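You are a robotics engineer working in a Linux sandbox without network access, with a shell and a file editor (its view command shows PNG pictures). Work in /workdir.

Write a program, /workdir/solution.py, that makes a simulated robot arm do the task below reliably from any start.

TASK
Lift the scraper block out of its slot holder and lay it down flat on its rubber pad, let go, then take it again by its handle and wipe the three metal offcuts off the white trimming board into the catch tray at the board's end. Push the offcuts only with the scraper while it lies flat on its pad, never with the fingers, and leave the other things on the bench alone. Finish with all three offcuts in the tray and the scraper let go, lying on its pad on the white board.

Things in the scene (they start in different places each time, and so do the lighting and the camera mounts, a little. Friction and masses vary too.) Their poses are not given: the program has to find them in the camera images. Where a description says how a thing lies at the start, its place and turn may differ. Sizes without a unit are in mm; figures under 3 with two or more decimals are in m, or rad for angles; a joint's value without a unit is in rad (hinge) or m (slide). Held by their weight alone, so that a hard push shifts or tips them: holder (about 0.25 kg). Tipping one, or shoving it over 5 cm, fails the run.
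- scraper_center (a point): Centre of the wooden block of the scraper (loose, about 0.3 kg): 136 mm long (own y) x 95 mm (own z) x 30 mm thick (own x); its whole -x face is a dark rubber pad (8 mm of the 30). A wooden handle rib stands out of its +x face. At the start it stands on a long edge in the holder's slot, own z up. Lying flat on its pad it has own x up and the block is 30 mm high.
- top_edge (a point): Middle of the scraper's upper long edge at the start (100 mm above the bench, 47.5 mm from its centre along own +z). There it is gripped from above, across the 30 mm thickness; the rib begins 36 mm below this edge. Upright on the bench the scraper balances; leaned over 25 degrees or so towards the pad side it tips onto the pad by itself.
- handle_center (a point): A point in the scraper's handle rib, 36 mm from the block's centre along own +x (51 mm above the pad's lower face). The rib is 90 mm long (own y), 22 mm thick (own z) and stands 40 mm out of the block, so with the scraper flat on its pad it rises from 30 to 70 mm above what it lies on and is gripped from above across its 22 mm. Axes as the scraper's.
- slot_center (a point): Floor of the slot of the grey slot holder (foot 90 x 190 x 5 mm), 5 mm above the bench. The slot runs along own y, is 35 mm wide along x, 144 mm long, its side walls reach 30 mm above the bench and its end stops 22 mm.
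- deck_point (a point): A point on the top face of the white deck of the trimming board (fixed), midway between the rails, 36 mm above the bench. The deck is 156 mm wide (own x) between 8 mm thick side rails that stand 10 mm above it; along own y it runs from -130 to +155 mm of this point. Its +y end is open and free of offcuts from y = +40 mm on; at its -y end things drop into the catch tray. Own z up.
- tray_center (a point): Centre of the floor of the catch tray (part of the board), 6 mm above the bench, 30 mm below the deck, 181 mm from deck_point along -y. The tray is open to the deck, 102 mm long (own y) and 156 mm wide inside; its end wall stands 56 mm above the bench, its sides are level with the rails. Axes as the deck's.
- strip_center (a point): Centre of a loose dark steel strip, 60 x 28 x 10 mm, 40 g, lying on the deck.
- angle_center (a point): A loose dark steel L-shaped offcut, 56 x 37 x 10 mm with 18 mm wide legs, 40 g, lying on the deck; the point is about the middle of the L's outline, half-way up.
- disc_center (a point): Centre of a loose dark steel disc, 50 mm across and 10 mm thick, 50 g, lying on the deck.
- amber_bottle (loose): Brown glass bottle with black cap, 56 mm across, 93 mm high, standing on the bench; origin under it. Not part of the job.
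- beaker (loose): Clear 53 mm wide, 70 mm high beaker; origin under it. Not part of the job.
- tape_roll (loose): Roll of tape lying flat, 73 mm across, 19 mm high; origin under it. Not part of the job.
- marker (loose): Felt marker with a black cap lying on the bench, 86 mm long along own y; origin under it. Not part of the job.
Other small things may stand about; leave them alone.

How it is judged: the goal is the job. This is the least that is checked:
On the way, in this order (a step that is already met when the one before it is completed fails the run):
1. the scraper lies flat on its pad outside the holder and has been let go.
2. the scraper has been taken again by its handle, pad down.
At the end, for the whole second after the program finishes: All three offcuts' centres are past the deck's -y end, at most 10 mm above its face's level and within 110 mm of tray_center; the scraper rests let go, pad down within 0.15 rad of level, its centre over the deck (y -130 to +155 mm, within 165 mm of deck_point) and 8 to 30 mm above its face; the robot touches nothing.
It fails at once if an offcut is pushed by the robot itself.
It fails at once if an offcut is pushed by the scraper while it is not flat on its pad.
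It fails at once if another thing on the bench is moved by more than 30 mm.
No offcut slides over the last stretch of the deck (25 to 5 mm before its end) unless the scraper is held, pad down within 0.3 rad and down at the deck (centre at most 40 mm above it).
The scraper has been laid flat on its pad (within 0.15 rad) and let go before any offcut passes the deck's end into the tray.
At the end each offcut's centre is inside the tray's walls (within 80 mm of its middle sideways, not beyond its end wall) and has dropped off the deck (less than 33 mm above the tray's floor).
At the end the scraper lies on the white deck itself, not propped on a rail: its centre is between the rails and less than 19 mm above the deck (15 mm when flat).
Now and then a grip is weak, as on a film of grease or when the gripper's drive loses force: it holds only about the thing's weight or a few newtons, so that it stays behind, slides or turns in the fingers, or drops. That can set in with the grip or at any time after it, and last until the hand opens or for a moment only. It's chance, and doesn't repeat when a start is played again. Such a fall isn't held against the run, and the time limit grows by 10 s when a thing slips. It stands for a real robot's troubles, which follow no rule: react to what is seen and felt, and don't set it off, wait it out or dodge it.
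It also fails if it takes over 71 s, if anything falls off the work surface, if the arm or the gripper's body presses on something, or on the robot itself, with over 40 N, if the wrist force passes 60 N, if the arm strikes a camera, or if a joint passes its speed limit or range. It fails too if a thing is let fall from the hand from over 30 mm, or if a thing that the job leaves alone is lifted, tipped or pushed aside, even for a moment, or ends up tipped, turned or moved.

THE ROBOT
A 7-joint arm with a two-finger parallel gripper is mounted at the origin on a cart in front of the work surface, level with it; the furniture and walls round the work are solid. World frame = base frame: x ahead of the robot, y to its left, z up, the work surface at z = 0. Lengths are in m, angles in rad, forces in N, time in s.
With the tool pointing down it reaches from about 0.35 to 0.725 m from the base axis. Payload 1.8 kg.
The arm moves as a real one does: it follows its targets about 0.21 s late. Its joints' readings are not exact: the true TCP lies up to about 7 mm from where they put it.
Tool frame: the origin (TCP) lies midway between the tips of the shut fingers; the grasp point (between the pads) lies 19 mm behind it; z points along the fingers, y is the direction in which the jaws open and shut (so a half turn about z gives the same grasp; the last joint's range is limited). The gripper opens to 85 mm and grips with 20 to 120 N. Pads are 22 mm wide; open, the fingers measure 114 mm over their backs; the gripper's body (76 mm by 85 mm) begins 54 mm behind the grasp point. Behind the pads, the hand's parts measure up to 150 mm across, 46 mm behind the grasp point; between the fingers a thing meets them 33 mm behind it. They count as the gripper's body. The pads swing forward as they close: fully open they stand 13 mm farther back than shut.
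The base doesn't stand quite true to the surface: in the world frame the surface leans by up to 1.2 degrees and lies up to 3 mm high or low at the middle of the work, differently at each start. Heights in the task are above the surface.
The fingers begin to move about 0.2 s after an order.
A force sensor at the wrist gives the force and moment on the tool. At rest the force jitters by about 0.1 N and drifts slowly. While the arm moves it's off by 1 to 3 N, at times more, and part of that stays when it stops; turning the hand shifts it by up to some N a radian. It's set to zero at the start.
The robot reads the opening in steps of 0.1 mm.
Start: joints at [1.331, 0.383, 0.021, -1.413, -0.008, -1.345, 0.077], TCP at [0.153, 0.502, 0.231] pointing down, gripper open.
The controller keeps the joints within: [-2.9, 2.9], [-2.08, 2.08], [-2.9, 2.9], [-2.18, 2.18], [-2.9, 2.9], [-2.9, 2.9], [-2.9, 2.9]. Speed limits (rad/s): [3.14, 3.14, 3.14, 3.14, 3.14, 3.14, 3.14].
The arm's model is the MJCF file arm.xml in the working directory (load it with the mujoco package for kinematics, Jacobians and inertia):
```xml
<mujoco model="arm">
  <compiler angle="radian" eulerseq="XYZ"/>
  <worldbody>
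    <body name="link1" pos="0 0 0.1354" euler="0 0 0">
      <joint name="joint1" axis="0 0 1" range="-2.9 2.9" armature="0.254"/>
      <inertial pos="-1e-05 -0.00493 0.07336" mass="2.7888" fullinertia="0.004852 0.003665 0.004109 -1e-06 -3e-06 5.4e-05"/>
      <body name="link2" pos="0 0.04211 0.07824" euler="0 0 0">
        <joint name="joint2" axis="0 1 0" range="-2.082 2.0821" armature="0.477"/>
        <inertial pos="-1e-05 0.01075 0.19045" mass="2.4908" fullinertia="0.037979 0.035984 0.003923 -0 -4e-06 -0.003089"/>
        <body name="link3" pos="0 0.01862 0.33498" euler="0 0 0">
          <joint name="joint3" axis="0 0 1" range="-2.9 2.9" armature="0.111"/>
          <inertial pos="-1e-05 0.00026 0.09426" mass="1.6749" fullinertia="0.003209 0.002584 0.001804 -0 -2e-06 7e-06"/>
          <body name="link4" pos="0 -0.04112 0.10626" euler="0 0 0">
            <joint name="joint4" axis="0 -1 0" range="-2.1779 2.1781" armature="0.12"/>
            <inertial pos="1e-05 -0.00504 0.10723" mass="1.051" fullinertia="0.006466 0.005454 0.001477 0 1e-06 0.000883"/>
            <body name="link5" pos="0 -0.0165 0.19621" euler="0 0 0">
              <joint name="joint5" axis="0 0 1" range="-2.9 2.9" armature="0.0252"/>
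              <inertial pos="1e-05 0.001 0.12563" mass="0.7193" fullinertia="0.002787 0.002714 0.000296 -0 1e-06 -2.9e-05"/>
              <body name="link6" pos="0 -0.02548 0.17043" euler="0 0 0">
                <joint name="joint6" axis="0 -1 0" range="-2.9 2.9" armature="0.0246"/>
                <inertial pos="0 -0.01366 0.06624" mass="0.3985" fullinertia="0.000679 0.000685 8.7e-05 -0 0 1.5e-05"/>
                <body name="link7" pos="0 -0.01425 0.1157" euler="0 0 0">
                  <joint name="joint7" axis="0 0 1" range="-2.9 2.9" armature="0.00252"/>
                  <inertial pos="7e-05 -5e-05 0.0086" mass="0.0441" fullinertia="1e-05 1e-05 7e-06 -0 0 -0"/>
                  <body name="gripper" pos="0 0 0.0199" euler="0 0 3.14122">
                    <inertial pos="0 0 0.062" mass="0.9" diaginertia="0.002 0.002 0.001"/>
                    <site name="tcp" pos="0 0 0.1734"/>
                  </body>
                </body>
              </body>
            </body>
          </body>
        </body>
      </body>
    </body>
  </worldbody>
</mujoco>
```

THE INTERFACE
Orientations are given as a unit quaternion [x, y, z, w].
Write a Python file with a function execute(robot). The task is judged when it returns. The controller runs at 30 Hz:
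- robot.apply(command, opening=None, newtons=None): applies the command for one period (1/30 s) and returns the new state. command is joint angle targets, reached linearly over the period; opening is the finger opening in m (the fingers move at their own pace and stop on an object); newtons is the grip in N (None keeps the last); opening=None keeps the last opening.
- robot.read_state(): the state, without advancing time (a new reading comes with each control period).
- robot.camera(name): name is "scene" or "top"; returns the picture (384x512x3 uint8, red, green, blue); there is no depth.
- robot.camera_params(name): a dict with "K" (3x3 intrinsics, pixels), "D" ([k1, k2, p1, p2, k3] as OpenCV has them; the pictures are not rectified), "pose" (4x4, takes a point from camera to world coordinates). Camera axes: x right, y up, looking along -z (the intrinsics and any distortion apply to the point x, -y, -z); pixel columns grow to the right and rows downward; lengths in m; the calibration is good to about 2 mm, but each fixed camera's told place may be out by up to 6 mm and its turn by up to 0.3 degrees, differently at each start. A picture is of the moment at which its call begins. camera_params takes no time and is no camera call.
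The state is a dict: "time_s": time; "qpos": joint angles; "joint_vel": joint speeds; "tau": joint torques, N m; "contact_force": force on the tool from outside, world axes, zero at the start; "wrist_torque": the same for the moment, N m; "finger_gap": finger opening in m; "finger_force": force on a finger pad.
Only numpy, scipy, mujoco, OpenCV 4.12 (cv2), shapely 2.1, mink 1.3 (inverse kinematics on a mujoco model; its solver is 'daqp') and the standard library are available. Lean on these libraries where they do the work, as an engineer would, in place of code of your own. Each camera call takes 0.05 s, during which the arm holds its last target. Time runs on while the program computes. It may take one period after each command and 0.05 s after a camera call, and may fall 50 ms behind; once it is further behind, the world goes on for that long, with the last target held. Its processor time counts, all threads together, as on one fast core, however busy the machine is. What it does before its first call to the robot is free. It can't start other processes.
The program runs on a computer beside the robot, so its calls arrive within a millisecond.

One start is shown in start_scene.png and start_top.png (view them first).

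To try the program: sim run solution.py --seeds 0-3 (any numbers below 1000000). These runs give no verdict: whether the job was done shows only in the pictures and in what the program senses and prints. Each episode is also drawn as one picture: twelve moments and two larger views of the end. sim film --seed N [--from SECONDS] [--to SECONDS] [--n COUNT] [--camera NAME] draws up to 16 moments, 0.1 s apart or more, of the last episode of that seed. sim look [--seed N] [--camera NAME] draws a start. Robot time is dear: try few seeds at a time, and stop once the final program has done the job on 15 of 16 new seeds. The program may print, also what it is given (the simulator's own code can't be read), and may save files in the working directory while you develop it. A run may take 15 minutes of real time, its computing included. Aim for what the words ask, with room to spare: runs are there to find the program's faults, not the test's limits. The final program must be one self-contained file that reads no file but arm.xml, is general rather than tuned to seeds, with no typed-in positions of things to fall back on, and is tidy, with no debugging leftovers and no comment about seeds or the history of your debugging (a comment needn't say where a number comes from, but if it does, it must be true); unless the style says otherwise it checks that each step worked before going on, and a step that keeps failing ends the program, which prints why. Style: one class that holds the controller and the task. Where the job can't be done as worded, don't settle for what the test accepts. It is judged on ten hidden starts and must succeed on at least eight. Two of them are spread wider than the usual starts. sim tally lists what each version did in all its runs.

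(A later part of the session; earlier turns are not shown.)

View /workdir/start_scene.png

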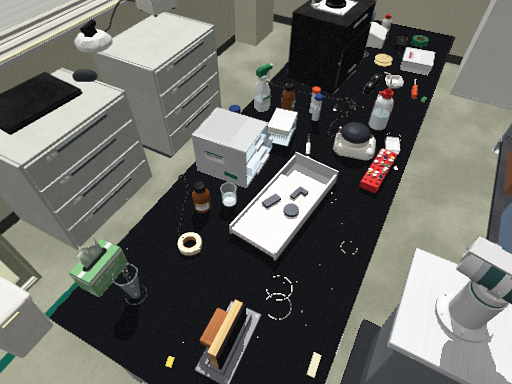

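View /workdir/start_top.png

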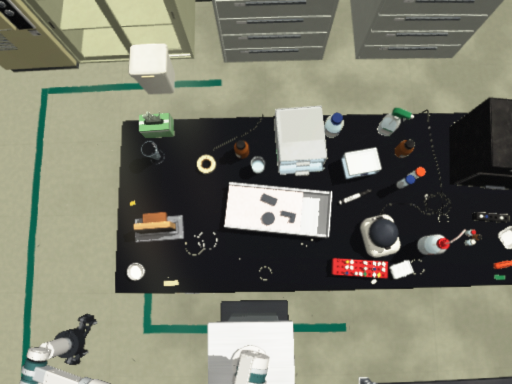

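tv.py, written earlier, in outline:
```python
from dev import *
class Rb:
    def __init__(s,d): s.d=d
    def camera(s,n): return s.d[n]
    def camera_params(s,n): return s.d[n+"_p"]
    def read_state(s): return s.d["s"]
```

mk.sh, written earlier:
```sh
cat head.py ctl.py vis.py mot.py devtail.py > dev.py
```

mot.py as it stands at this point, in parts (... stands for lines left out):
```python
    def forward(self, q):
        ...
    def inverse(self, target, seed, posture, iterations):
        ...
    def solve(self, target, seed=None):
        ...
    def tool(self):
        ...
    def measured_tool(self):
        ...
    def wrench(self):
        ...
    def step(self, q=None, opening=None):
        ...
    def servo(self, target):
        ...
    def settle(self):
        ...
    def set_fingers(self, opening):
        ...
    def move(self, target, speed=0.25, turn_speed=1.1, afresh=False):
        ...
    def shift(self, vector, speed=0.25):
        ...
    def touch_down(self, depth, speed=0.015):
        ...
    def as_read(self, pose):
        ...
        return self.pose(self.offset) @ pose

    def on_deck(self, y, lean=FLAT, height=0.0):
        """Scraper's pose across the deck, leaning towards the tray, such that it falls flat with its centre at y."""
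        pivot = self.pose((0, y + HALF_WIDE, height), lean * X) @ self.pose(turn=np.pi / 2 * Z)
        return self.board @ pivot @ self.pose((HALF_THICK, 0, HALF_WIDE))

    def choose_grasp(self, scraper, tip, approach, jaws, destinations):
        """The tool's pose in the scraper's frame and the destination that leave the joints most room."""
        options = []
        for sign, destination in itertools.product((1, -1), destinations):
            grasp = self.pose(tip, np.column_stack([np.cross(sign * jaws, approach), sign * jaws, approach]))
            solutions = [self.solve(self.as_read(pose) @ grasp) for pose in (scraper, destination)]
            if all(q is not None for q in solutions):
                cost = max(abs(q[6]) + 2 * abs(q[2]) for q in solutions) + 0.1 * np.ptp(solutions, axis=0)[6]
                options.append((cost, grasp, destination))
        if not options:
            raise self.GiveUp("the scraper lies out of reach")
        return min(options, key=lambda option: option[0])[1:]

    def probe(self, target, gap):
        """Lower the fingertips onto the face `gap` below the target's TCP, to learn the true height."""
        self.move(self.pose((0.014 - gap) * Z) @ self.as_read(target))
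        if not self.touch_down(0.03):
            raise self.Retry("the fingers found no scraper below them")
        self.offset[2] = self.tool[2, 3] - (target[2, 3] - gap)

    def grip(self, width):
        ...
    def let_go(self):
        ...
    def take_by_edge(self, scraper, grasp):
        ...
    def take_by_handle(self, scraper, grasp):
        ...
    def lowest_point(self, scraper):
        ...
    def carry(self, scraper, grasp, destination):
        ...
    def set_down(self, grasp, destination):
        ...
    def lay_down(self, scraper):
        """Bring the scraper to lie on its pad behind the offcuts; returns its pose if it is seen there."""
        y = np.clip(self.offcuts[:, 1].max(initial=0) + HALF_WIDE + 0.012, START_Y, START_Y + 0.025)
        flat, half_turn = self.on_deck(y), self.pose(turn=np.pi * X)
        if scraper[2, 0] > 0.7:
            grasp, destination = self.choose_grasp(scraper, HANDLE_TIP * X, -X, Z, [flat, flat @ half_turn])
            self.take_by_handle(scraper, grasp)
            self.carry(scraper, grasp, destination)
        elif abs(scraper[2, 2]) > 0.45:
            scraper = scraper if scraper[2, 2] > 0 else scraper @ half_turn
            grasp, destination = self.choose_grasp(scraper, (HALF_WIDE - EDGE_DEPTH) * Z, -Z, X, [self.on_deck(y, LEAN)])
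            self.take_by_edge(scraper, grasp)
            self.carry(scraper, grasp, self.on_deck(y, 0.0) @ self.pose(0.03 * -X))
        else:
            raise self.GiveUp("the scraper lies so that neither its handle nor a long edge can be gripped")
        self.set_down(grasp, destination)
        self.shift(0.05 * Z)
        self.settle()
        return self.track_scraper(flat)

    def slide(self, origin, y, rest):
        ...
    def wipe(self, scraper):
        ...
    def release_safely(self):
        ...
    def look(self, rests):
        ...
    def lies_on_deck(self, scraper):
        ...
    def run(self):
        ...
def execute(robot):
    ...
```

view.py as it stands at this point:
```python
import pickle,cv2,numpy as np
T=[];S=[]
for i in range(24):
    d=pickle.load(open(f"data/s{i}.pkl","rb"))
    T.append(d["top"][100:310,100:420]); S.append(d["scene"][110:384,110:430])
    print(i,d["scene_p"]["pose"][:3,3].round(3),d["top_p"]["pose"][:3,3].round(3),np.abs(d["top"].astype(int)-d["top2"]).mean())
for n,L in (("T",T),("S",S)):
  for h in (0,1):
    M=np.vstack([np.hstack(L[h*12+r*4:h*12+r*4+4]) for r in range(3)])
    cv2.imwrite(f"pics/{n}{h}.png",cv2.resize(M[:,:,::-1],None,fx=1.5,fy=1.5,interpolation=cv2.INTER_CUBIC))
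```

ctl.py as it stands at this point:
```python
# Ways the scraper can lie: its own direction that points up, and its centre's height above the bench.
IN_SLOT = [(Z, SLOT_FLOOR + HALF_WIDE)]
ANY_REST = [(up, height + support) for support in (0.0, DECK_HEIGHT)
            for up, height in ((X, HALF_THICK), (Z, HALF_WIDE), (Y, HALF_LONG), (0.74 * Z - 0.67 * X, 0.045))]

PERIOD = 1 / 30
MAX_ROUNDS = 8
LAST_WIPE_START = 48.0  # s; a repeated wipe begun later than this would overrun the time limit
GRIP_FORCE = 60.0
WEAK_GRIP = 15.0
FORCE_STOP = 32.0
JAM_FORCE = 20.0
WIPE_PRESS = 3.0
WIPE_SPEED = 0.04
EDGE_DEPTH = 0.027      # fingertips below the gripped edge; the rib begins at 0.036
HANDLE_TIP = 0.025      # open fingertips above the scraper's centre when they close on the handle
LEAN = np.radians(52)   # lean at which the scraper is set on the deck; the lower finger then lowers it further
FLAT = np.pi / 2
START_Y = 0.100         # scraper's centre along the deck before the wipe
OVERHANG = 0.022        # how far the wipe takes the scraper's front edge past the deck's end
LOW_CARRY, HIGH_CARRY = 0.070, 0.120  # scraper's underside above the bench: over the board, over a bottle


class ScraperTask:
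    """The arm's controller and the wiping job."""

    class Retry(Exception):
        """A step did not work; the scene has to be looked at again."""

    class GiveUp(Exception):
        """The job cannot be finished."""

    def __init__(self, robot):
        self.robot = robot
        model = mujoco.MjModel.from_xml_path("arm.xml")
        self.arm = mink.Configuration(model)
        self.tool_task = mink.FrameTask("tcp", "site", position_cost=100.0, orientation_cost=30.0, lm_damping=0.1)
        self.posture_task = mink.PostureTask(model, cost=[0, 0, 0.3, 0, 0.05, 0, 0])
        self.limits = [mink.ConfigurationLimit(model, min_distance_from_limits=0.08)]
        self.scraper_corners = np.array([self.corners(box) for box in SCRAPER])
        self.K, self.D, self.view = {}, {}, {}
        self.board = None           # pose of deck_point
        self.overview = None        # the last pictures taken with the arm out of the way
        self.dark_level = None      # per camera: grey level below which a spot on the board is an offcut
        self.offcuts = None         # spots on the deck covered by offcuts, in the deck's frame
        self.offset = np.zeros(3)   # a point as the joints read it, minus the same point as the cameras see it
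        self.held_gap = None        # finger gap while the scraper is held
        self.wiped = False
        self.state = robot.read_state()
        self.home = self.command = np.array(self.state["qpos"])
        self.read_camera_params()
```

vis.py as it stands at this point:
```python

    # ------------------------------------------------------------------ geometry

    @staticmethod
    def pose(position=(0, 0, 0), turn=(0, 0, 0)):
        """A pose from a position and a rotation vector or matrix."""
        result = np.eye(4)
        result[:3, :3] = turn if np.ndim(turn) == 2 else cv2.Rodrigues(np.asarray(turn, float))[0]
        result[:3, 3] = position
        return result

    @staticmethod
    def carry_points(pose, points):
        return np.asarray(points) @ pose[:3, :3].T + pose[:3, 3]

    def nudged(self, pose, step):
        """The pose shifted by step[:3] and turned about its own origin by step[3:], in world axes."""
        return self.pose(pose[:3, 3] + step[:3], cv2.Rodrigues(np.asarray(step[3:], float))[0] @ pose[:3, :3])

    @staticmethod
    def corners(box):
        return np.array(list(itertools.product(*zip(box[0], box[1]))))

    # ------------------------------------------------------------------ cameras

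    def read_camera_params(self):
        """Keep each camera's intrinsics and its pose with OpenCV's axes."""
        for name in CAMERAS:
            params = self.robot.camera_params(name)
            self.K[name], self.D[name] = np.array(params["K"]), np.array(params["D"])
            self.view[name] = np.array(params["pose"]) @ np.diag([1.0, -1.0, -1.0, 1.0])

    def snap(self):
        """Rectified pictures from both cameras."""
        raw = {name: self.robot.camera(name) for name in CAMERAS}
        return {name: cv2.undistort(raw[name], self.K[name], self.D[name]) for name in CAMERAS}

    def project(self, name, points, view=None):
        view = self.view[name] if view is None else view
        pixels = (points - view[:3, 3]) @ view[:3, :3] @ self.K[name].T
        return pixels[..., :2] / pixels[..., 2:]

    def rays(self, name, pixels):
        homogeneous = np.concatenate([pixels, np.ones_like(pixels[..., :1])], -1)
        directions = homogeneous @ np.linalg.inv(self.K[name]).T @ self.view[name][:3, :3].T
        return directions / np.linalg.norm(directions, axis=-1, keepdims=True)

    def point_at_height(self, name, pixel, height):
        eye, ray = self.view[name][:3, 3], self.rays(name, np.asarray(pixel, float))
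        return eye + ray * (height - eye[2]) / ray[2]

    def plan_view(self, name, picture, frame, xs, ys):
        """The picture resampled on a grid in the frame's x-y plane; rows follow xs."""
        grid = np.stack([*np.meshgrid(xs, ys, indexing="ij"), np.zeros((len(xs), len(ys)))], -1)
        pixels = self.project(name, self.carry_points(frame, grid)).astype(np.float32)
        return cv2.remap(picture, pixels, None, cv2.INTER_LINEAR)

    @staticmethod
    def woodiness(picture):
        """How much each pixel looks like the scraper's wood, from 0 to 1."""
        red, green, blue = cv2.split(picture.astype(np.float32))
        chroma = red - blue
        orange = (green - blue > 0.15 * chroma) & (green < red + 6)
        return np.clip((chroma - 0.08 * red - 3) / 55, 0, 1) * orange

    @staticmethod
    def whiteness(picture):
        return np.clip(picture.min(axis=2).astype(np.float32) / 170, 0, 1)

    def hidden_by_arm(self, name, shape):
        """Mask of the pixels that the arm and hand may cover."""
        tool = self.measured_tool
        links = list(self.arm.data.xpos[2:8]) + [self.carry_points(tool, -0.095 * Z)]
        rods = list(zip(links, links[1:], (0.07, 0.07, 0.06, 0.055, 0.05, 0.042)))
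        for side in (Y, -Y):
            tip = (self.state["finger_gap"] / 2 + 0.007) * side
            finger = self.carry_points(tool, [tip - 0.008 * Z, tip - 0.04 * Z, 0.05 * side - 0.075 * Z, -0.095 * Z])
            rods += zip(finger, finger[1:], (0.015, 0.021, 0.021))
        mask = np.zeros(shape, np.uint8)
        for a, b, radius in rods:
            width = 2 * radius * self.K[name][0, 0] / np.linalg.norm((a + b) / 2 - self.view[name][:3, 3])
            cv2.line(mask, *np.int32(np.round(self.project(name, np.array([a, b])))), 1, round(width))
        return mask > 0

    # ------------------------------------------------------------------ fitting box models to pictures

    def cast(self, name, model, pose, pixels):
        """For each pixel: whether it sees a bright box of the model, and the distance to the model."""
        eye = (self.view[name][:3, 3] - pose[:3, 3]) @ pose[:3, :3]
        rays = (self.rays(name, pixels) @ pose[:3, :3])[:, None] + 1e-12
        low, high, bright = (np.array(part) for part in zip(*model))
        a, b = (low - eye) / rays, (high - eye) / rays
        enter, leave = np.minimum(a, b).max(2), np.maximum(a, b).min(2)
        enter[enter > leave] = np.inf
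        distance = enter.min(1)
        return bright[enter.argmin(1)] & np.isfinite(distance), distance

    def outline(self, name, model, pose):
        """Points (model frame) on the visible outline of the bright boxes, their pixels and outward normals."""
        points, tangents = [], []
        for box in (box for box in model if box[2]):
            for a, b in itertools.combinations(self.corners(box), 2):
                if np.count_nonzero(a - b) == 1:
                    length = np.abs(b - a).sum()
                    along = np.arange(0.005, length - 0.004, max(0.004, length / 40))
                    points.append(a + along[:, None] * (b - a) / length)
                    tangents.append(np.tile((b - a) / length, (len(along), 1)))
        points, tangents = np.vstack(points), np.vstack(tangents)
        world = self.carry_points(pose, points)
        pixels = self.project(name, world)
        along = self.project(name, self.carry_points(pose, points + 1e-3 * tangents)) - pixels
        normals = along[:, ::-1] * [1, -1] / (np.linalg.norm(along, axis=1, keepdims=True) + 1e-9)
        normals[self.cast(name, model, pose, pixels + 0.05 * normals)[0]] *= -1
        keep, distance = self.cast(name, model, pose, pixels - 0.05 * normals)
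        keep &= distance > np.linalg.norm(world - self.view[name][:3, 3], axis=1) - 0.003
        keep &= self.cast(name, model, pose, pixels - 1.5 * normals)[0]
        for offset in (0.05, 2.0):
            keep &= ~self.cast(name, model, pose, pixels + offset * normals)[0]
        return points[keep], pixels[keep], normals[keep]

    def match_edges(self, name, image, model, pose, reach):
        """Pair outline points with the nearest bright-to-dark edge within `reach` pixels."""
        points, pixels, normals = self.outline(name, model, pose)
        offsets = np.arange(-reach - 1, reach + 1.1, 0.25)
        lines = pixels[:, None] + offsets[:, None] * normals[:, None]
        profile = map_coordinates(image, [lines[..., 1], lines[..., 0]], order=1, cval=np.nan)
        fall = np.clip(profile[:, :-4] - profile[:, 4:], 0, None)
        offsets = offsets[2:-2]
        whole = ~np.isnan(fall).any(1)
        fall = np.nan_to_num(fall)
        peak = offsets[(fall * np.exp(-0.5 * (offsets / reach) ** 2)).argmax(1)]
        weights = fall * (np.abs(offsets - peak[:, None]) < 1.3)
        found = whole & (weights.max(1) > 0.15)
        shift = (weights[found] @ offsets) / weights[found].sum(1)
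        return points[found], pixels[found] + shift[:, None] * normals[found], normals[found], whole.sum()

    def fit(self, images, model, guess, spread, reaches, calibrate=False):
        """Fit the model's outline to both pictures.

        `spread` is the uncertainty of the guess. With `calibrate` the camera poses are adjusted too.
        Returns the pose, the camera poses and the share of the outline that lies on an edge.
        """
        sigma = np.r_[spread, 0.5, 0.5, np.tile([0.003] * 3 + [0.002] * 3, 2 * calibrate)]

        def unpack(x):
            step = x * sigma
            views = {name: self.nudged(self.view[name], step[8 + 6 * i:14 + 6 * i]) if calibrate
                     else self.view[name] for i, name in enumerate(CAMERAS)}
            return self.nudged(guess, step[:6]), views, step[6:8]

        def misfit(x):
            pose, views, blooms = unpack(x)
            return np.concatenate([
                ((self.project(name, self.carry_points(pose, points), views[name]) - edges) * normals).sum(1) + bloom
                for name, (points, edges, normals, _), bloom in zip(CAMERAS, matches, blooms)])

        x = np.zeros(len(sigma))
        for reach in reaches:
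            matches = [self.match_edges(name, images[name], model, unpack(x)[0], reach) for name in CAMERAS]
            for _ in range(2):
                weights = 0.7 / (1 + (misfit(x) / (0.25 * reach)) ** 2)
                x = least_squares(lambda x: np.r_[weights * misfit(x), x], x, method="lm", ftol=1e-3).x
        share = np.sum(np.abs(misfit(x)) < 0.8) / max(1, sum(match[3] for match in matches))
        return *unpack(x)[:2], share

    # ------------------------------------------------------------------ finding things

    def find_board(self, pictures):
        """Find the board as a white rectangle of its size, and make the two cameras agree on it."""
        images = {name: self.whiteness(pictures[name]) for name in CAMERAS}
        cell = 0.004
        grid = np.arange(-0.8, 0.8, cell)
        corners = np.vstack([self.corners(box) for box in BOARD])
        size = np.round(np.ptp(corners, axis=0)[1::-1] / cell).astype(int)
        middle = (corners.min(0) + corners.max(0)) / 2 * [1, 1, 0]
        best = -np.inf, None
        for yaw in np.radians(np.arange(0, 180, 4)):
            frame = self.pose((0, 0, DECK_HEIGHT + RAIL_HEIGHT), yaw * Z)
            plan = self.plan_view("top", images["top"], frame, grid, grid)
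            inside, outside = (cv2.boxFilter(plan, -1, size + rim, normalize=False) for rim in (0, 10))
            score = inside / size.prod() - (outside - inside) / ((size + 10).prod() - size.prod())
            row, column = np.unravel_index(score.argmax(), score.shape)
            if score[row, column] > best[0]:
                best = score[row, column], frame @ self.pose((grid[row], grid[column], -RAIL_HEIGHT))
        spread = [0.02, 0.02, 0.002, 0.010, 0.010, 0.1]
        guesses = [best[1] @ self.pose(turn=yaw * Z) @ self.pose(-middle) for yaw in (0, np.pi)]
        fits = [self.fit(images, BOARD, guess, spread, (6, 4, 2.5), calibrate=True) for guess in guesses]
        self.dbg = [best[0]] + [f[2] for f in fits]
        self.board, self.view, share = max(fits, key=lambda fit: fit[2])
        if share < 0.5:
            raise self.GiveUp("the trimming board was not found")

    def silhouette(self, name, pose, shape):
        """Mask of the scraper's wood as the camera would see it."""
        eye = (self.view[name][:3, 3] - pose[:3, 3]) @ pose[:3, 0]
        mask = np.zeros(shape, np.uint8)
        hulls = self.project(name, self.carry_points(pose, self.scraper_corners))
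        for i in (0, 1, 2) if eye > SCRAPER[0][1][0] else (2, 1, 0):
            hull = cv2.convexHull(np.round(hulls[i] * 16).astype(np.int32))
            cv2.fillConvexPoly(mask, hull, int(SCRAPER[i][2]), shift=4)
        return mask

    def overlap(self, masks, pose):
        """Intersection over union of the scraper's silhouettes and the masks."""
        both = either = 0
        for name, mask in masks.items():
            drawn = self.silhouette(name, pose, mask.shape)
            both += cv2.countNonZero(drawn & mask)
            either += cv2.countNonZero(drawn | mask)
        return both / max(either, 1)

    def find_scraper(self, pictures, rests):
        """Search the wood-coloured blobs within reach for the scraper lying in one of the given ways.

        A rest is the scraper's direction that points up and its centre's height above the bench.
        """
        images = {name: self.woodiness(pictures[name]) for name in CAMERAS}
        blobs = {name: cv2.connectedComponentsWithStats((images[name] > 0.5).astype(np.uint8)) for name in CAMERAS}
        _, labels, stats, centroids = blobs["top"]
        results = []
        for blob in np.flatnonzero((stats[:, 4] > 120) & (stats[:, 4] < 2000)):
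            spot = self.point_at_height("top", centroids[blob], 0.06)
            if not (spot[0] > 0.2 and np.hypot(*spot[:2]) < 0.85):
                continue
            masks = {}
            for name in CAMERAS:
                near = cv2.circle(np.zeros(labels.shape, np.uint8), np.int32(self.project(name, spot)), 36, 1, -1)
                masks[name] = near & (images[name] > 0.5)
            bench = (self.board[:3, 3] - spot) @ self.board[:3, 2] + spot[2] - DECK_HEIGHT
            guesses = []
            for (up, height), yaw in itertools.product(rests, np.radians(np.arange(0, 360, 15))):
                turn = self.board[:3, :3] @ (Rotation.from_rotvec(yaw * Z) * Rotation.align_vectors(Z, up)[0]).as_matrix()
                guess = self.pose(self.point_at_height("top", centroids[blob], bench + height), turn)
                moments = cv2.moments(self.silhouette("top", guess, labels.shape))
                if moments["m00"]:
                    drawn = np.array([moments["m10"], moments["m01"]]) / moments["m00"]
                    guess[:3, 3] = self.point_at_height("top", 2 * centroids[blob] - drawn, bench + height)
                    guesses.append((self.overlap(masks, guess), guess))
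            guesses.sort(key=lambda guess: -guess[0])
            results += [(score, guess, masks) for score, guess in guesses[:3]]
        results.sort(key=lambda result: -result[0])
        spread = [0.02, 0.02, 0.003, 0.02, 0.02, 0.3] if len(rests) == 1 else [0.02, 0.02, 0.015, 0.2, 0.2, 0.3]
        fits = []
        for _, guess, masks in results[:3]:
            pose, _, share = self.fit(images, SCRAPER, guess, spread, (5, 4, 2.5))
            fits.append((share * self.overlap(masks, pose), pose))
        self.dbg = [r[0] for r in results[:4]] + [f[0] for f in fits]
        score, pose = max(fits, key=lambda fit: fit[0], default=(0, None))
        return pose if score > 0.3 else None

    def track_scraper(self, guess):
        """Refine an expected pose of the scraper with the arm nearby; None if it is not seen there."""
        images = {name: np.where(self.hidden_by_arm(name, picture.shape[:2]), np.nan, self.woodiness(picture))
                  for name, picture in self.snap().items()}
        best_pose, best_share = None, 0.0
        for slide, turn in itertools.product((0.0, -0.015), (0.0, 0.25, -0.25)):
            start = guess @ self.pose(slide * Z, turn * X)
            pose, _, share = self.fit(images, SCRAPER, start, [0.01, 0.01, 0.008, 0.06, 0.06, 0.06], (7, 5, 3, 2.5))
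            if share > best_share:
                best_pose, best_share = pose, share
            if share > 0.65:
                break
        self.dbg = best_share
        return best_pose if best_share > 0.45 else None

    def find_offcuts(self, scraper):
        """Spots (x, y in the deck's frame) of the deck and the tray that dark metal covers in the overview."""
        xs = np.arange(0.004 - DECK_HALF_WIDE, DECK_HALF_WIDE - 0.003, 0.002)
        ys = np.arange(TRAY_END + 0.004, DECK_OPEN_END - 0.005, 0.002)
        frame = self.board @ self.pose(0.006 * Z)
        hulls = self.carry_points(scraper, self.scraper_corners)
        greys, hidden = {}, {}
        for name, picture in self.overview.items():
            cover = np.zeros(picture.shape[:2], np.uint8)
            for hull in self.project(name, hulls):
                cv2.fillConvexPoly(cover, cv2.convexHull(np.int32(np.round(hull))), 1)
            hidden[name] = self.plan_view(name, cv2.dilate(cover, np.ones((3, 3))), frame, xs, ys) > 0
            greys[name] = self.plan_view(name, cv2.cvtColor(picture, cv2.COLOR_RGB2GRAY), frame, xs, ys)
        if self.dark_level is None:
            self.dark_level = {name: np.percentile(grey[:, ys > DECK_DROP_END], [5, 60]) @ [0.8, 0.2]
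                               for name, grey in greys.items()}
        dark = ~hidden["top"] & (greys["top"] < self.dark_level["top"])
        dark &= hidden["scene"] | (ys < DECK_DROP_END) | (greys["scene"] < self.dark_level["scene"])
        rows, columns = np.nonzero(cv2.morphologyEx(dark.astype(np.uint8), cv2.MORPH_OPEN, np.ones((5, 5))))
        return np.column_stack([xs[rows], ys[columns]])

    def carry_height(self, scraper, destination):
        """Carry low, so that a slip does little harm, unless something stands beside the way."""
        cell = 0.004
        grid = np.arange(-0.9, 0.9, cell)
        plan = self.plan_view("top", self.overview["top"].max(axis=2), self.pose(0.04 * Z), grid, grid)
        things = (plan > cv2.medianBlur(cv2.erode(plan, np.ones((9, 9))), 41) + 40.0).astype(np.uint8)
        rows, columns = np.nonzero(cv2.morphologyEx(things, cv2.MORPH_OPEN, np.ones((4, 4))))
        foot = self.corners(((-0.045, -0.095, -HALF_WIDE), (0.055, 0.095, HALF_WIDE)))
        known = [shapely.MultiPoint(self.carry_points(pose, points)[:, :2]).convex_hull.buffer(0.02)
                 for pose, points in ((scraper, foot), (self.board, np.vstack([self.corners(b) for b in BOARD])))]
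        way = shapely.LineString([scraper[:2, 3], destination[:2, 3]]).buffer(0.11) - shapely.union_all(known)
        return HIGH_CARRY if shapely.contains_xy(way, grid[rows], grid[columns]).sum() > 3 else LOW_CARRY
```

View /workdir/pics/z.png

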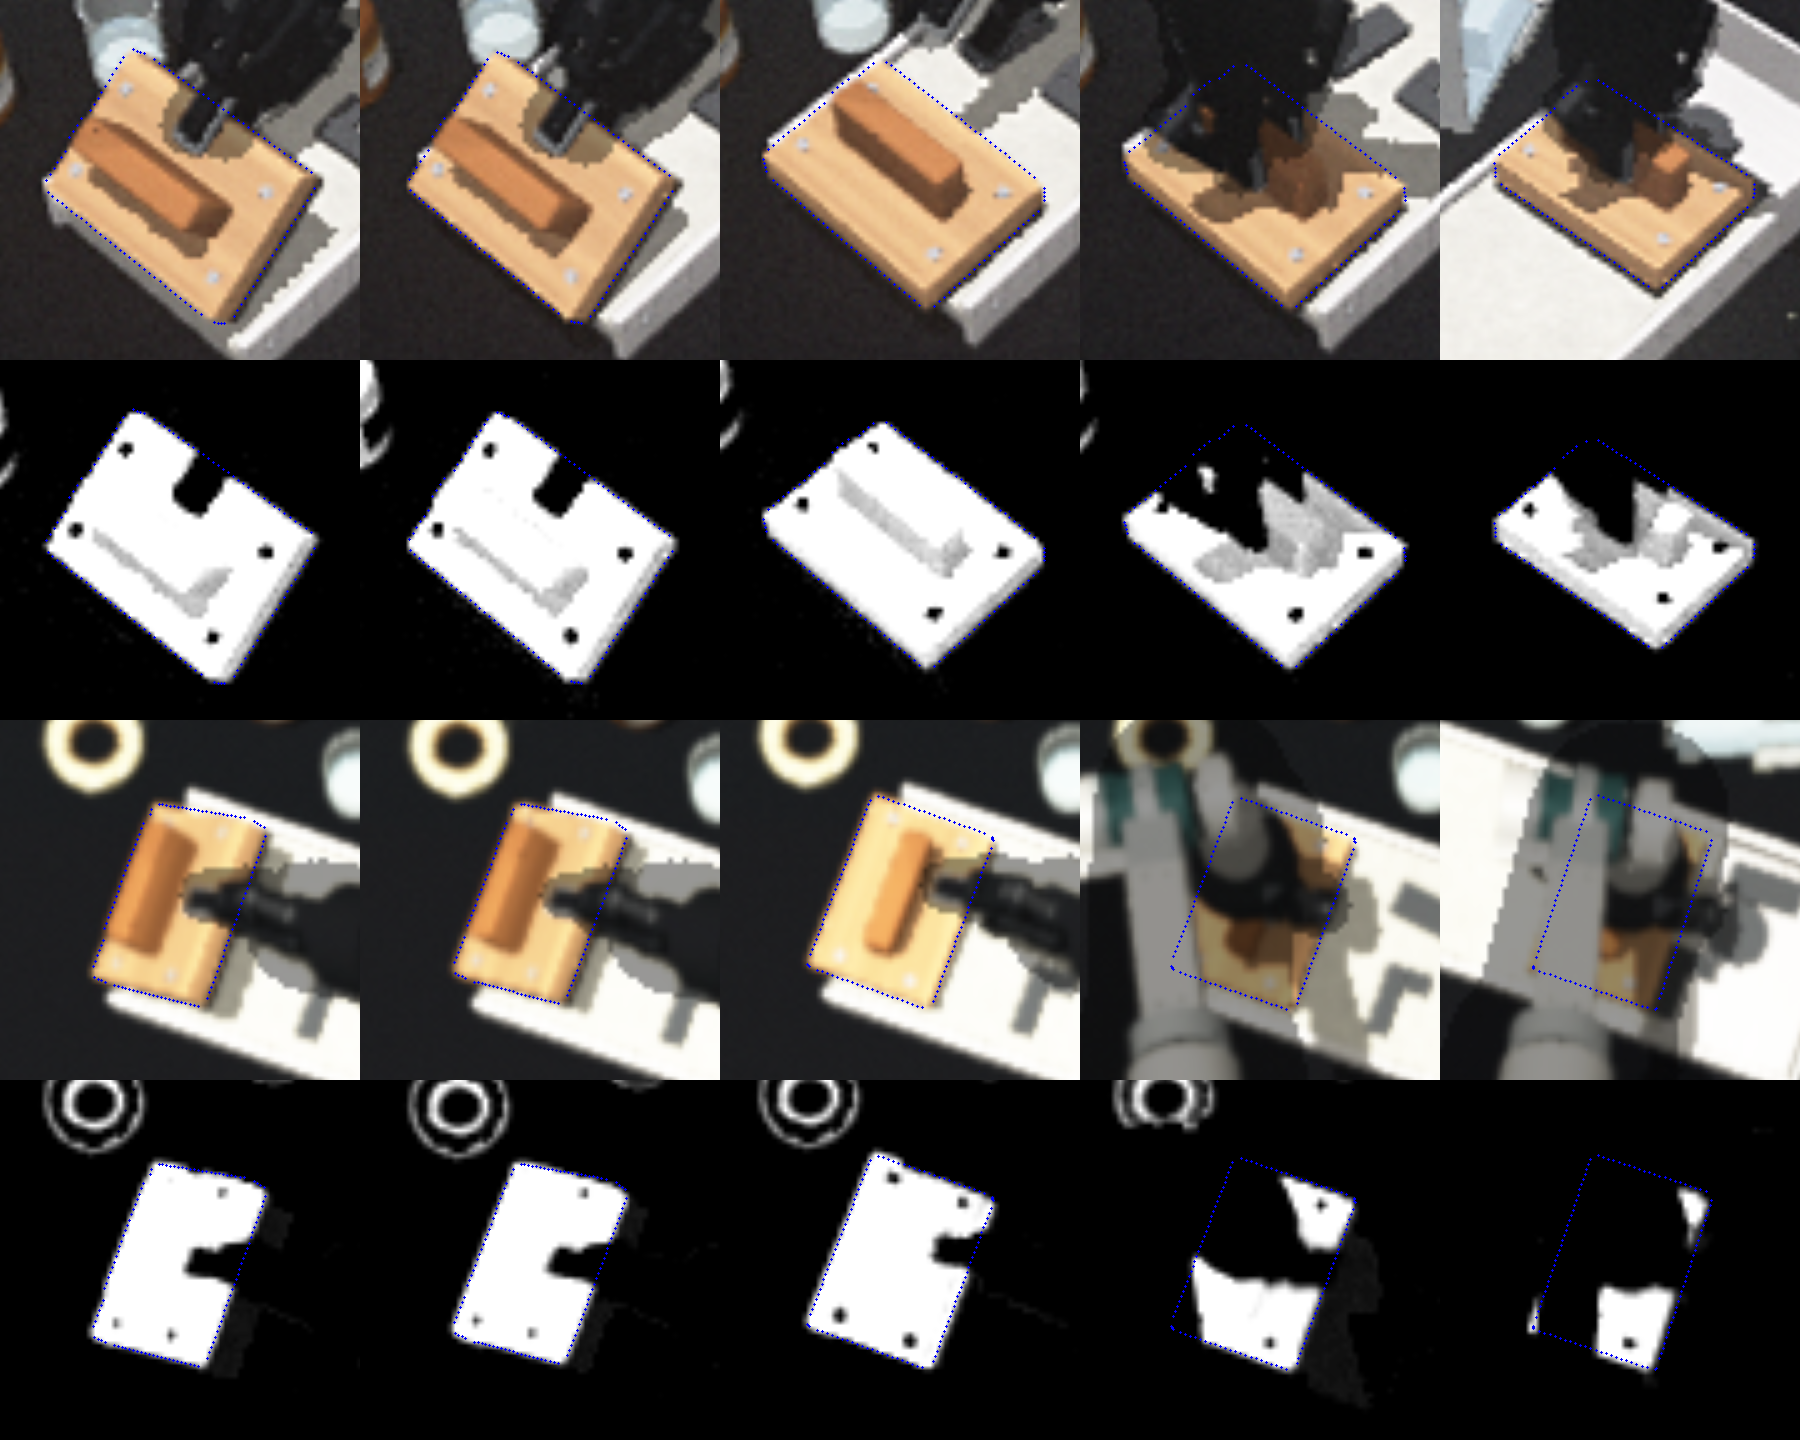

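```bash
cd /workdir; python - <<'E'
s=open("mot.py").read()
a=s.index("    def choose_grasp");b=s.index("    def probe")
s=s[:a]+'''    def choose_grasp(self, scraper, tip, approach, jaws, destinations):
        """The tool's pose in the scraper's frame, and the destination, that suit the last joint best."""
        options = []
        for sign, destination in itertools.product((1, -1), destinations):
            grasp = self.pose(tip, np.column_stack([np.cross(sign * jaws, approach), sign * jaws, approach]))
            route = [self.solve(self.as_read(pose) @ grasp) for pose in (scraper, destination)]
            if all(q is not None for q in route):
                strain = sum(max(0.0, abs(q[6]) - 2.4) + abs(q[2]) for q in route)
                turning = np.abs(np.diff([self.command[6]] + [q[6] for q in route])).sum()
                options.append((strain + 0.1 * turning, grasp, destination))
        if not options:
            raise self.GiveUp("the scraper lies out of reach")
        return min(options, key=lambda option: option[0])[1:]

'''+s[b:]
s=s.replace('''            grasp, destination = self.choose_grasp(scraper, (HALF_WIDE - EDGE_DEPTH) * Z, -Z, X, [self.on_deck(y, LEAN)])
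            self.take_by_edge(scraper, grasp)
            self.carry(scraper, grasp, self.on_deck(y, 0.0) @ self.pose(0.03 * -X))
''','''            upright, destination = self.on_deck(y - 0.04, 0.0), self.on_deck(y, LEAN)
            grasp, _ = self.choose_grasp(scraper, (HALF_WIDE - EDGE_DEPTH) * Z, -Z, X, [upright])
            self.take_by_edge(scraper, grasp)
            self.carry(scraper, grasp, upright)
''')
open("mot.py","w").write(s)
E
sed -i 's/^START_Y = 0.100/START_Y = 0.096/' ctl.py; sh mk.sh
cat > t2.py <<'E'
from tv import *
for i in range(24):
    t=Dev(Rb(pickle.load(open(f"data/s{i}.pkl","rb"))));t.overview=t.snap();t.find_board(t.overview)
    xs=np.arange(-.074,.075,.002);ys=np.arange(-.228,.15,.002);o=[]
    for n in CAMERAS:
        g=t.plan_view(n,cv2.cvtColor(t.overview[n],cv2.COLOR_RGB2GRAY),t.board@t.pose(.006*Z),xs,ys);c=cv2.dilate(g,np.ones((5,5)))
        o+=[np.percentile(g[:,ys>-.13],[2,4,60]),np.percentile(c[:,ys>-.13],[1,2.5]),c[:,ys<-.135].min()]
    print(i,*o)
rng=np.random.default_rng(0)
for k in range(40):
    t.board=t.pose((rng.uniform(.44,.65),rng.uniform(-.17,.07),.036),rng.uniform(-.5,.5)*Z);t.command=t.home
    S=t.pose((rng.uniform(.42,.62),rng.uniform(.18,.4),.0525),rng.uniform(-1.3,.8)*Z);U=t.on_deck(.056,0)
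    try: g,_=t.choose_grasp(S,.02*Z,-Z,X,[U])
    except Exception as e: print(e,S[:3,3],U[:3,3]);continue
    a=t.solve(S@g);b=t.solve(t.pose(.035*Z)@U@g);c=t.solve(t.on_deck(.096,LEAN)@g,b);h=t.solve(t.pose(.12*Z)@S@g,a)
    if c is None or h is None or max(abs(a[2]),abs(b[2]))>.1: print(k,*[None if q is None else q.round(1) for q in (a,h,b,c)])
E
python t2.py
```

```text
0 [ 84. 109. 254.] [116. 118.] 118 [115. 117. 253.] [117. 128.] 115
1 [ 92. 102. 239.] [106. 107.] 138 [105. 106. 246.] [106.    111.475] 206
2 [ 87.  91. 253.] [96. 97.] 122 [ 98.  99. 252.] [ 99. 108.] 168
3 [ 72.  93. 249.] [ 99. 100.] 106 [102. 105. 249.] [106. 113.] 164
4 [ 61.96  84.   247.  ] [90. 92.] 78 [114. 116. 250.] [115. 124.] 139
5 [ 90. 106. 247.] [112. 114.] 108 [118. 121. 249.] [119. 128.] 163
6 [ 92.  96. 244.] [100. 102.] 104 [120. 122. 241.] [122. 129.] 155
7 [ 89.  99. 250.] [104. 106.] 90 [113. 115. 250.] [115. 122.] 176
8 [ 88.  93. 242.] [97. 98.] 133 [115. 118. 250.] [119. 128.] 182
9 [ 59.  81. 246.] [88. 90.] 92 [102. 104. 246.] [103. 114.] 112
10 [102. 106. 241.] [110. 113.] 130 [117. 120. 244.] [120. 127.] 149
11 [ 63.    77.96 238.  ] [83. 84.] 88 [113. 115. 250.] [115. 126.] 189
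12 [ 89.  95. 252.] [ 99. 101.] 126 [ 95.  99. 251.] [ 96. 107.] 135
13 [ 77.  86. 251.] [90. 92.] 104 [125. 126. 251.] [126. 133.] 166
14 [102. 110. 250.] [116. 117.] 120 [ 92.  95. 252.] [ 96. 102.] 113
15 [ 85.  92. 245.] [96. 98.] 86 [139. 141. 246.] [141. 146.] 159
16 [ 69.98  87.   250.  ] [93. 95.] 83 [106. 110. 250.] [107. 120.] 138
17 [ 64.  83. 252.] [89. 90.] 108 [110. 111. 249.] [111. 119.] 123
18 [ 96. 108. 250.] [112. 115.] 111 [101. 103. 250.] [102.    114.475] 183
19 [ 65.  84. 243.] [91. 92.] 108 [108. 110. 246.] [110. 119.] 125
20 [ 72.  94. 247.] [ 99. 101.] 115 [105. 108. 249.] [106.    110.475] 130
21 [ 68.  99. 252.] [106. 108.] 72 [123. 125. 250.] [125.99 133.  ] 142
22 [110. 117. 245.] [123. 124.] 108 [129. 132. 251.] [133. 139.] 212
23 [ 95.  97. 238.] [100. 101.] 132 [ 98. 100. 245.] [ 99. 106.] 155
1 [ 0.6  0.9  0.  -0.9 -0.  -1.3  0.3] [ 0.6  0.9  0.  -0.7 -0.  -1.6  0.3] [ 0.2  0.5  0.2 -1.4 -0.1 -1.2 -2.8] [-1.   1.1  1.5 -1.7 -0.3 -1.  -2.8]
9 [ 0.4  0.7  0.  -1.3 -0.  -1.1  0.1] [ 0.4  0.6  0.  -1.1 -0.  -1.4  0.1] [-0.4  0.4  0.6 -1.7 -0.2 -1.1 -2.8] [-1.3  1.2  1.6 -1.8 -0.4 -1.2 -2.8]
16 [ 0.6  0.8 -0.2 -1.2  0.1 -1.2  2.8] [ 0.6  0.7 -0.2 -1.   0.1 -1.5  2.8] [ 0.5  0.3 -0.  -1.8  0.  -1.   0.1] [-0.1  0.7  0.  -1.6  0.8 -1.4 -0.9]
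19 [ 0.8  0.6  0.  -1.5 -0.  -1.   0.4] [ 0.8  0.5  0.  -1.3 -0.  -1.3  0.4] [ 0.3  0.5 -0.2 -1.4  0.1 -1.2  2.8] [-0.2  1.   0.  -1.1  0.7 -1.7  2.4]
23 [ 0.7  0.8  0.  -1.2 -0.  -1.2  0.1] [ 0.7  0.7  0.  -1.  -0.  -1.4  0.1] [-0.2  0.7  0.6 -1.3 -0.4 -1.3 -2.8] [-1.   1.4  1.7 -1.3 -0.5 -1.4 -2.8]
36 [ 0.6  0.9  0.  -1.  -0.  -1.3  0.1] [ 0.6  0.8  0.  -0.8 -0.  -1.5  0.1] [ 0.2  0.6 -0.1 -1.4  0.1 -1.2  2.8] [-0.2  1.   0.  -0.9  0.7 -1.8  2.4]
```

```bash
cd /workdir; python - <<'E'
s=open("mot.py").read()
s=s.replace('''                strain = sum(max(0.0, abs(q[6]) - 2.4) + abs(q[2]) for q in route)
''','''                strain = abs(route[0][2]) + 4 * max(0.0, abs(route[1][6]) - 1.9)  # leaning takes up more of the range
''')
open("mot.py","w").write(s)
s=open("vis.py").read()
s=s.replace("np.percentile(grey[:, ys > DECK_DROP_END], [5, 60]) @ [0.8, 0.2]\n                               for","1.17 * np.percentile(grey[:, ys > DECK_DROP_END], 4) for")
open("vis.py","w").write(s)
E
sh mk.sh; python t2.py | tail -n +25; python tv.py | grep -o "look deck [0-9]* rear [0-9.]* tray [0-9]*" | tr '\n' ';'; sim run dev.py --seeds 1-4 | cut -c1-190
```

```text
9 [ 0.8  1.  -0.7 -1.2  0.6 -1.2  2.8] [ 0.8  0.9 -0.9 -1.   0.7 -1.5  2.8] [ 0.   0.4 -0.  -1.6  0.  -1.1  0.1] [-0.5  0.8  0.  -1.5  0.8 -1.4 -0.8]
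16 [ 0.6  0.8 -0.2 -1.2  0.1 -1.2  2.8] [ 0.6  0.7 -0.2 -1.   0.1 -1.5  2.8] [ 0.5  0.3 -0.  -1.8  0.  -1.   0.1] [-0.1  0.7  0.  -1.6  0.8 -1.4 -0.9]
23 [ 0.4  0.7  0.5 -1.3 -0.4 -1.2 -2.8] [ 0.3  0.7  0.7 -1.1 -0.4 -1.5 -2.8] [ 0.1  0.7  0.  -1.2 -0.  -1.3  0.1] [-0.3  1.   0.  -1.   0.8 -1.6 -0.5]
28 [ 0.5  0.9 -0.2 -1.1  0.2 -1.2  2.8] [ 0.6  0.8 -0.3 -0.9  0.2 -1.5  2.8] [ 0.2  0.7  0.  -1.1 -0.  -1.3  0.3] [-0.3  0.9  0.  -1.3  0.9 -1.3 -0.5]
30 [ 0.9  1.  -0.6 -1.1  0.5 -1.3  2.8] [ 0.9  0.9 -0.8 -0.9  0.6 -1.5  2.8] [ 0.1  0.8  0.  -1.  -0.  -1.3  0.4] [-0.4  0.8  0.  -1.3  1.  -1.2 -0.5]
33 [ 1.   0.8 -0.6 -1.4  0.5 -1.1  2.8] [ 1.1  0.7 -0.8 -1.2  0.5 -1.4  2.8] [ 0.2  0.8  0.  -1.  -0.  -1.4  0.4] [-0.2  0.9  0.  -1.2  0.9 -1.3 -0.5]
36 [ 0.4  0.8  0.5 -1.1 -0.4 -1.3 -2.8] [ 0.4  0.8  0.6 -0.9 -0.4 -1.6 -2.8] [ 0.2  0.6  0.  -1.4 -0.  -1.2 -0.3] [-0.2  1.   0.  -0.9  0.7 -1.8 -0.7]
37 [ 0.8  0.8 -0.5 -1.2  0.4 -1.2  2.8] [ 0.8  0.8 -0.6 -1.   0.4 -1.4  2.8] [-0.   0.2 -0.  -1.9  0.  -1.  -0.4] [-0.5  0.8  0.  -1.5  0.6 -1.6 -1. ]
look deck 750 rear 0.010 tray 302;look deck 807 rear 0.024 tray 0;look deck 631 rear 0.014 tray 0;look deck 767 rear 0.012 tray 0;look deck 667 rear 0.016 tray 0;look deck 818 rear 0.016 tray 0;look deck 839 rear 0.016 tray 0;look deck 786 rear 0.018 tray 0;look deck 767 rear 0.014 tray 0;look deck 622 rear 0.018 tray 102;look deck 810 rear 0.024 tray 0;look deck 737 rear 0.018 tray 0;look deck 718 rear 0.012 tray 0;look deck 759 rear 0.012 tray 0;look deck 687 rear 0.020 tray 0;look deck 844 rear 0.024 tray 9;look deck 706 rear 0.018 tray 0;look deck 745 rear 0.006 tray 69;look deck 725 rear 0.012 tray 0;look deck 754 rear 0.018 tray 15;look deck 902 rear 0.012 tray 0;look deck 790 rear 0.020 tray 9;look deck 774 rear 0.018 tray 0;look deck 775 rear 0.018 tray 0;seed 1: ran (51.54 s, 1.14 s of it while the program computed)
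  peaks (forces smoothed over 0.04 s; joint_speed as a share of its limit): {'wrist_N': 12.18, 'joint_speed': 0.65}
  printed:
    0.0 look deck 748 rear 0.010 tray 303 F[0. 0. 0.] gap85.4 ff0 off[0. 0. 0.] deck[217.7 241.8  19.6] x[ 0.8  -0.6  -0.01] y[ 0.595  0.803 -0.003] q[0.74 0.65 0.48 0.35 0.79 0.79 0.73]
    7.7 gripped F[0.8 1.7 4.5] gap29.1 ff60 off[ 0.   0.  -0.2]
    7.7 carry 0.07 F[0.8 1.7 4.5] gap29.1 ff60 off[ 0.   0.  -0.2]
    13.2 hover F[-0.2  0.1 -3.6] gap29.1 ff59 off[ 0.   0.  -0.2] deck[  6.5 125.7  76.8] x[-0.01  0.59  0.81] y[-1.    -0.004 -0.005] q0.95
    14.7 hover F[-0.8 -0.4 -3.7] gap29.1 ff59 off[ 0.   0.  -0.2] deck[  0.3 116.2  58.8] x[-0.01  0.58  0.81] y[-1.    -0.004 -0.004] q0.98
    16.3 down F[ 0.  -1.5  1. ] gap29.1 ff60 off[ 0.   0.  -0.2]
    18.9 laid F[-0.1 -0.2 -0.5] gap55.0 ff0 off[ 0.   0.  -0.2] deck[  0.8 101.1  21. ] x[0.01 0.01 1.  ] y[-1.     0.007  0.006] q0.91
    21.3 look deck 721 rear 0.010 tray 301 F[-1.5  0.1  0. ] gap55.0 ff0 off[ 0.   0.  -0.2] deck[  0.5 101.5  21.3] x[0.01 0.01 1.  ] y[ 1.    -0.009 -0.007] q[0.9  0.9  0.79 0.36 0.9  0.9 
    27.7 gripped F[ 0.3 -2.6  4.6] gap21.2 ff60 off[ 0.   0.  -5.5]
    27.7 carry 0.07161202709039059 F[ 0.3 -2.6  4.6] gap21.2 ff60 off[ 0.   0.  -5.5]
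    29.8 hover F[-0.7 -0.  -3.1] gap21.2 ff59 off[ 0.   0.  -5.5] deck[  0.  107.3  42.7] x[ 0.01 -0.03  1.  ] y[ 1.     0.008 -0.008] q1.0
    30.8 hover F[-0.6  0.3 -3.1] gap21.2 ff59 off[ 0.   0.  -5.5] deck[ 1.4 97.2 31.6] x[ 0.01 -0.04  1.  ] y[ 1.     0.011 -0.006] q1.0
    32.4 down F[-1.6  1.6  4.1] gap21.2 ff60 off[ 0.   0.  -5.5]
    34.5 laid F[-0.8 -0.2  0.4] gap55.0 ff0 off[ 0.   0.  -5.5] deck[ 0.2 92.6 15.2] x[ 0.01 -0.03  1.  ] y[-1.    -0.016  0.008] q1.0
    38.4 gripped F[-1.2 -1.7  1.9] gap21.2 ff60 off[0.  0.  0.6]
    44.0 wiped F[-1.5  1.4  1.4] gap21.2 ff60 off[0.  0.  0.6]
    49.9 look deck 0 rear -1.000 tray 1111 F[-0.3  0.6  1. ] gap55.0 ff0 off[0.  0.  0.6] deck[  1.4 -58.3  17.9] x[0.01 0.01 1.  ] y[ 1.     0.019 -0.006] q[0.9  0.9  0.8  0.36 0.9  0.9  0.
    DONE
    log 473_-80
seed 2: ran (37.65 s, 0.78 s of it while the program computed)
  peaks (forces smoothed over 0.04 s; joint_speed as a share of its limit): {'wrist_N': 11.99, 'joint_speed': 0.65}
  printed:
    0.0 look deck 627 rear 0.014 tray 0 F[0. 0. 0.] gap85.4 ff0 off[0. 0. 0.] deck[-23.5 295.2  18.9] x[ 0.99 -0.11  0.  ] y[0.111 0.994 0.004] q[0.77 0.69 0.51 0.3  0.67 0.58 0.46]
    7.5 gripped F[2.3 1.6 4.4] gap29.0 ff60 off[0. 0. 3.]
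    7.5 carry 0.07 F[2.3 1.6 4.4] gap29.0 ff60 off[0. 0. 3.]
    13.2 hover F[-0.2 -0.2 -3.8] gap29.0 ff59 off[0. 0. 3.] deck[ -0.  123.2  77.3] x[-0.01  0.63  0.78] y[-1.    -0.012 -0.001] q0.82
    14.1 hover F[ 0.1 -0.5 -3.6] gap29.0 ff59 off[0. 0. 3.] deck[ -1.3 116.6  62.1] x[-0.01  0.6   0.8 ] y[-1.    -0.015 -0.001] q0.91
    14.7 hover F[-0.3 -0.2 -3.6] gap29.0 ff59 off[0. 0. 3.] deck[ -1.3 116.   56.5] x[-0.01  0.6   0.8 ] y[-1.    -0.019  0.007] q0.93
    16.5 down F[-2.4 -1.5  1.2] gap29.0 ff60 off[0. 0. 3.]
    19.1 laid F[-0.6 -0.  -0.3] gap55.0 ff0 off[0. 0. 3.] deck[ 4.8 97.9 12.1] x[ 0.   -0.01  1.  ] y[-1.    -0.001  0.002] q0.94
    24.3 gripped F[ 0.4 -2.2  2. ] gap21.2 ff59 off[ 0.   0.  -0.6]
    30.0 wiped F[0.2 2.  0.6] gap21.2 ff66 off[ 0.   0.  -0.6]
    36.0 look deck 0 rear -1.000 tray 889 F[-0.4  0.6  1. ] gap55.0 ff0 off[ 0.   0.  -0.6] deck[  1.6 -55.4  11.5] x[ 0.   -0.01  1.  ] y[-1.    -0.009  0.005] q[0.91 0.91 0.79 0.3  0.9  0.
    DONE
    log 527_-47
seed 3: ran (37.91 s, 0.78 s of it while the program computed)
  peaks (forces smoothed over 0.04 s; joint_speed as a share of its limit): {'wrist_N': 18.82, 'joint_speed': 0.65}
  printed:
    0.0 look deck 767 rear 0.012 tray 0 F[0. 0. 0.] gap85.4 ff0 off[0. 0. 0.] deck[ 84.6 353.   20.5] x[ 0.75 -0.66  0.01] y[0.661 0.751 0.002] q[0.81 0.67 0.55 0.26 0.77 0.77 0.83]
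    7.9 gripped F[ 1.8 -0.9  4. ] gap28.9 ff59 off[0.  0.  0.5]
    7.9 carry 0.07 F[ 1.8 -0.9  4. ] gap28.9 ff59 off[0.  0.  0.5]
    13.8 hover F[ 0.2 -1.1 -4. ] gap28.9 ff60 off[0.  0.  0.5] deck[ -0.7 120.   78.7] x[-0.    0.59  0.81] y[-0.999 -0.032  0.017] q0.98
    14.7 hover F[-0.2 -0.2 -3.9] gap28.9 ff60 off[0.  0.  0.5] deck[ -0.4 115.5  59.4] x[-0.   0.6  0.8] y[-1.    -0.    -0.001] q0.99
    16.5 down F[-1.7 -1.3  0.2] gap28.9 ff60 off[0.  0.  0.5]
    19.1 laid F[ 0.3 -0.5 -0.6] gap55.0 ff0 off[0.  0.  0.5] deck[-0.5 96.2 18.4] x[-0.02 -0.04  1.  ] y[-1.     0.009 -0.015] q0.98
    24.2 gripped F[ 1.  -1.3  0.6] gap21.3 ff59 off[ 0.   0.  -4.8]
    30.2 wiped F[0.7 1.5 0.3] gap21.2 ff59 off[ 0.   0.  -4.8]
    36.3 look deck 0 rear -1.000 tray 595 F[0.2 0.7 0.1] gap55.0 ff0 off[ 0.   0.  -4.8] deck[  4.4 -58.4  19.1] x[-0.01 -0.    1.  ] y[-1.    -0.016 -0.011] q[0.88 0.88 0.79 0.29 0.87 0.87 
    DONE
    log 511_-111
seed 4: ran (36.15 s, 0.78 s of it while the program computed)
  peaks (forces smoothed over 0.04 s; joint_speed as a share of its limit): {'wrist_N': 9.48, 'joint_speed': 0.6}
  printed:
    0.0 look deck 816 rear 0.016 tray 0 F[0. 0. 0.] gap85.4 ff0 off[0. 0. 0.] deck[-57.4 307.7  17.2] x[0.8  0.61 0.  ] y[-0.606  0.796  0.001] q[0.74 0.74 0.57 0.28 0.82 0.83 0.15]
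    6.9 gripped F[2.7 2.  5.2] gap29.1 ff60 off[0.  0.  8.2]
    6.9 carry 0.07 F[2.7 2.  5.2] gap29.1 ff60 off[0.  0.  8.2]
    11.9 hover F[-0.5  0.5 -3.2] gap29.1 ff59 off[0.  0.  8.2] deck[-1.000e-01  1.154e+02  7.720e+01] x[0.01 0.58 0.81] y[-1.    -0.009  0.022] q0.96
    12.8 hover F[ 0.   0.6 -3.1] gap29.1 ff59 off[0.  0.  8.2] deck[ -0.6 118.5  60.6] x[0.  0.6 0.8] y[-1.     0.     0.004] q0.95
    13.4 hover F[ 0.3  1.1 -3.2] gap29.1 ff59 off[0.  0.  8.2] deck[ -0.8 115.9  59.4] x[0.  0.6 0.8] y[-1.     0.     0.002] q0.98
    15.2 down F[-0.7 -1.7  1.5] gap29.1 ff60 off[0.  0.  8.2]
    17.8 laid F[0.6 0.6 0.3] gap55.0 ff0 off[0.  0.  8.2] deck[ 1.3 94.7 13. ] x[ 0.01 -0.01  1.  ] y[-1.    -0.004  0.013] q0.99
    23.1 gripped F[ 0.2  0.7 -0.5] gap21.3 ff59 off[0.  0.  2.6]
    28.7 wiped F[1.4 4.7 4.5] gap21.3 ff60 off[0.  0.  2.6]
    34.5 look deck 0 rear -1.000 tray 711 F[-0.1 -0.3  0.7] gap55.0 ff0 off[0.  0.  2.6] deck[ -0.7 -63.1  16.5] x[ 0.03 -0.01  1.  ] y[-0.999 -0.009  0.034] q[0.86 0.86 0.77 0.29 0.86 0.85 
    DONE
    log 537_-60
seed 1 drawn, picture: /workdir/pics/film_29_1.png
seed 2 drawn, picture: /workdir/pics/film_29_2.png
seed 3 drawn, picture: /workdir/pics/film_29_3.png
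seed 4 drawn, picture: /workdir/pics/film_29_4.png
4 run
```

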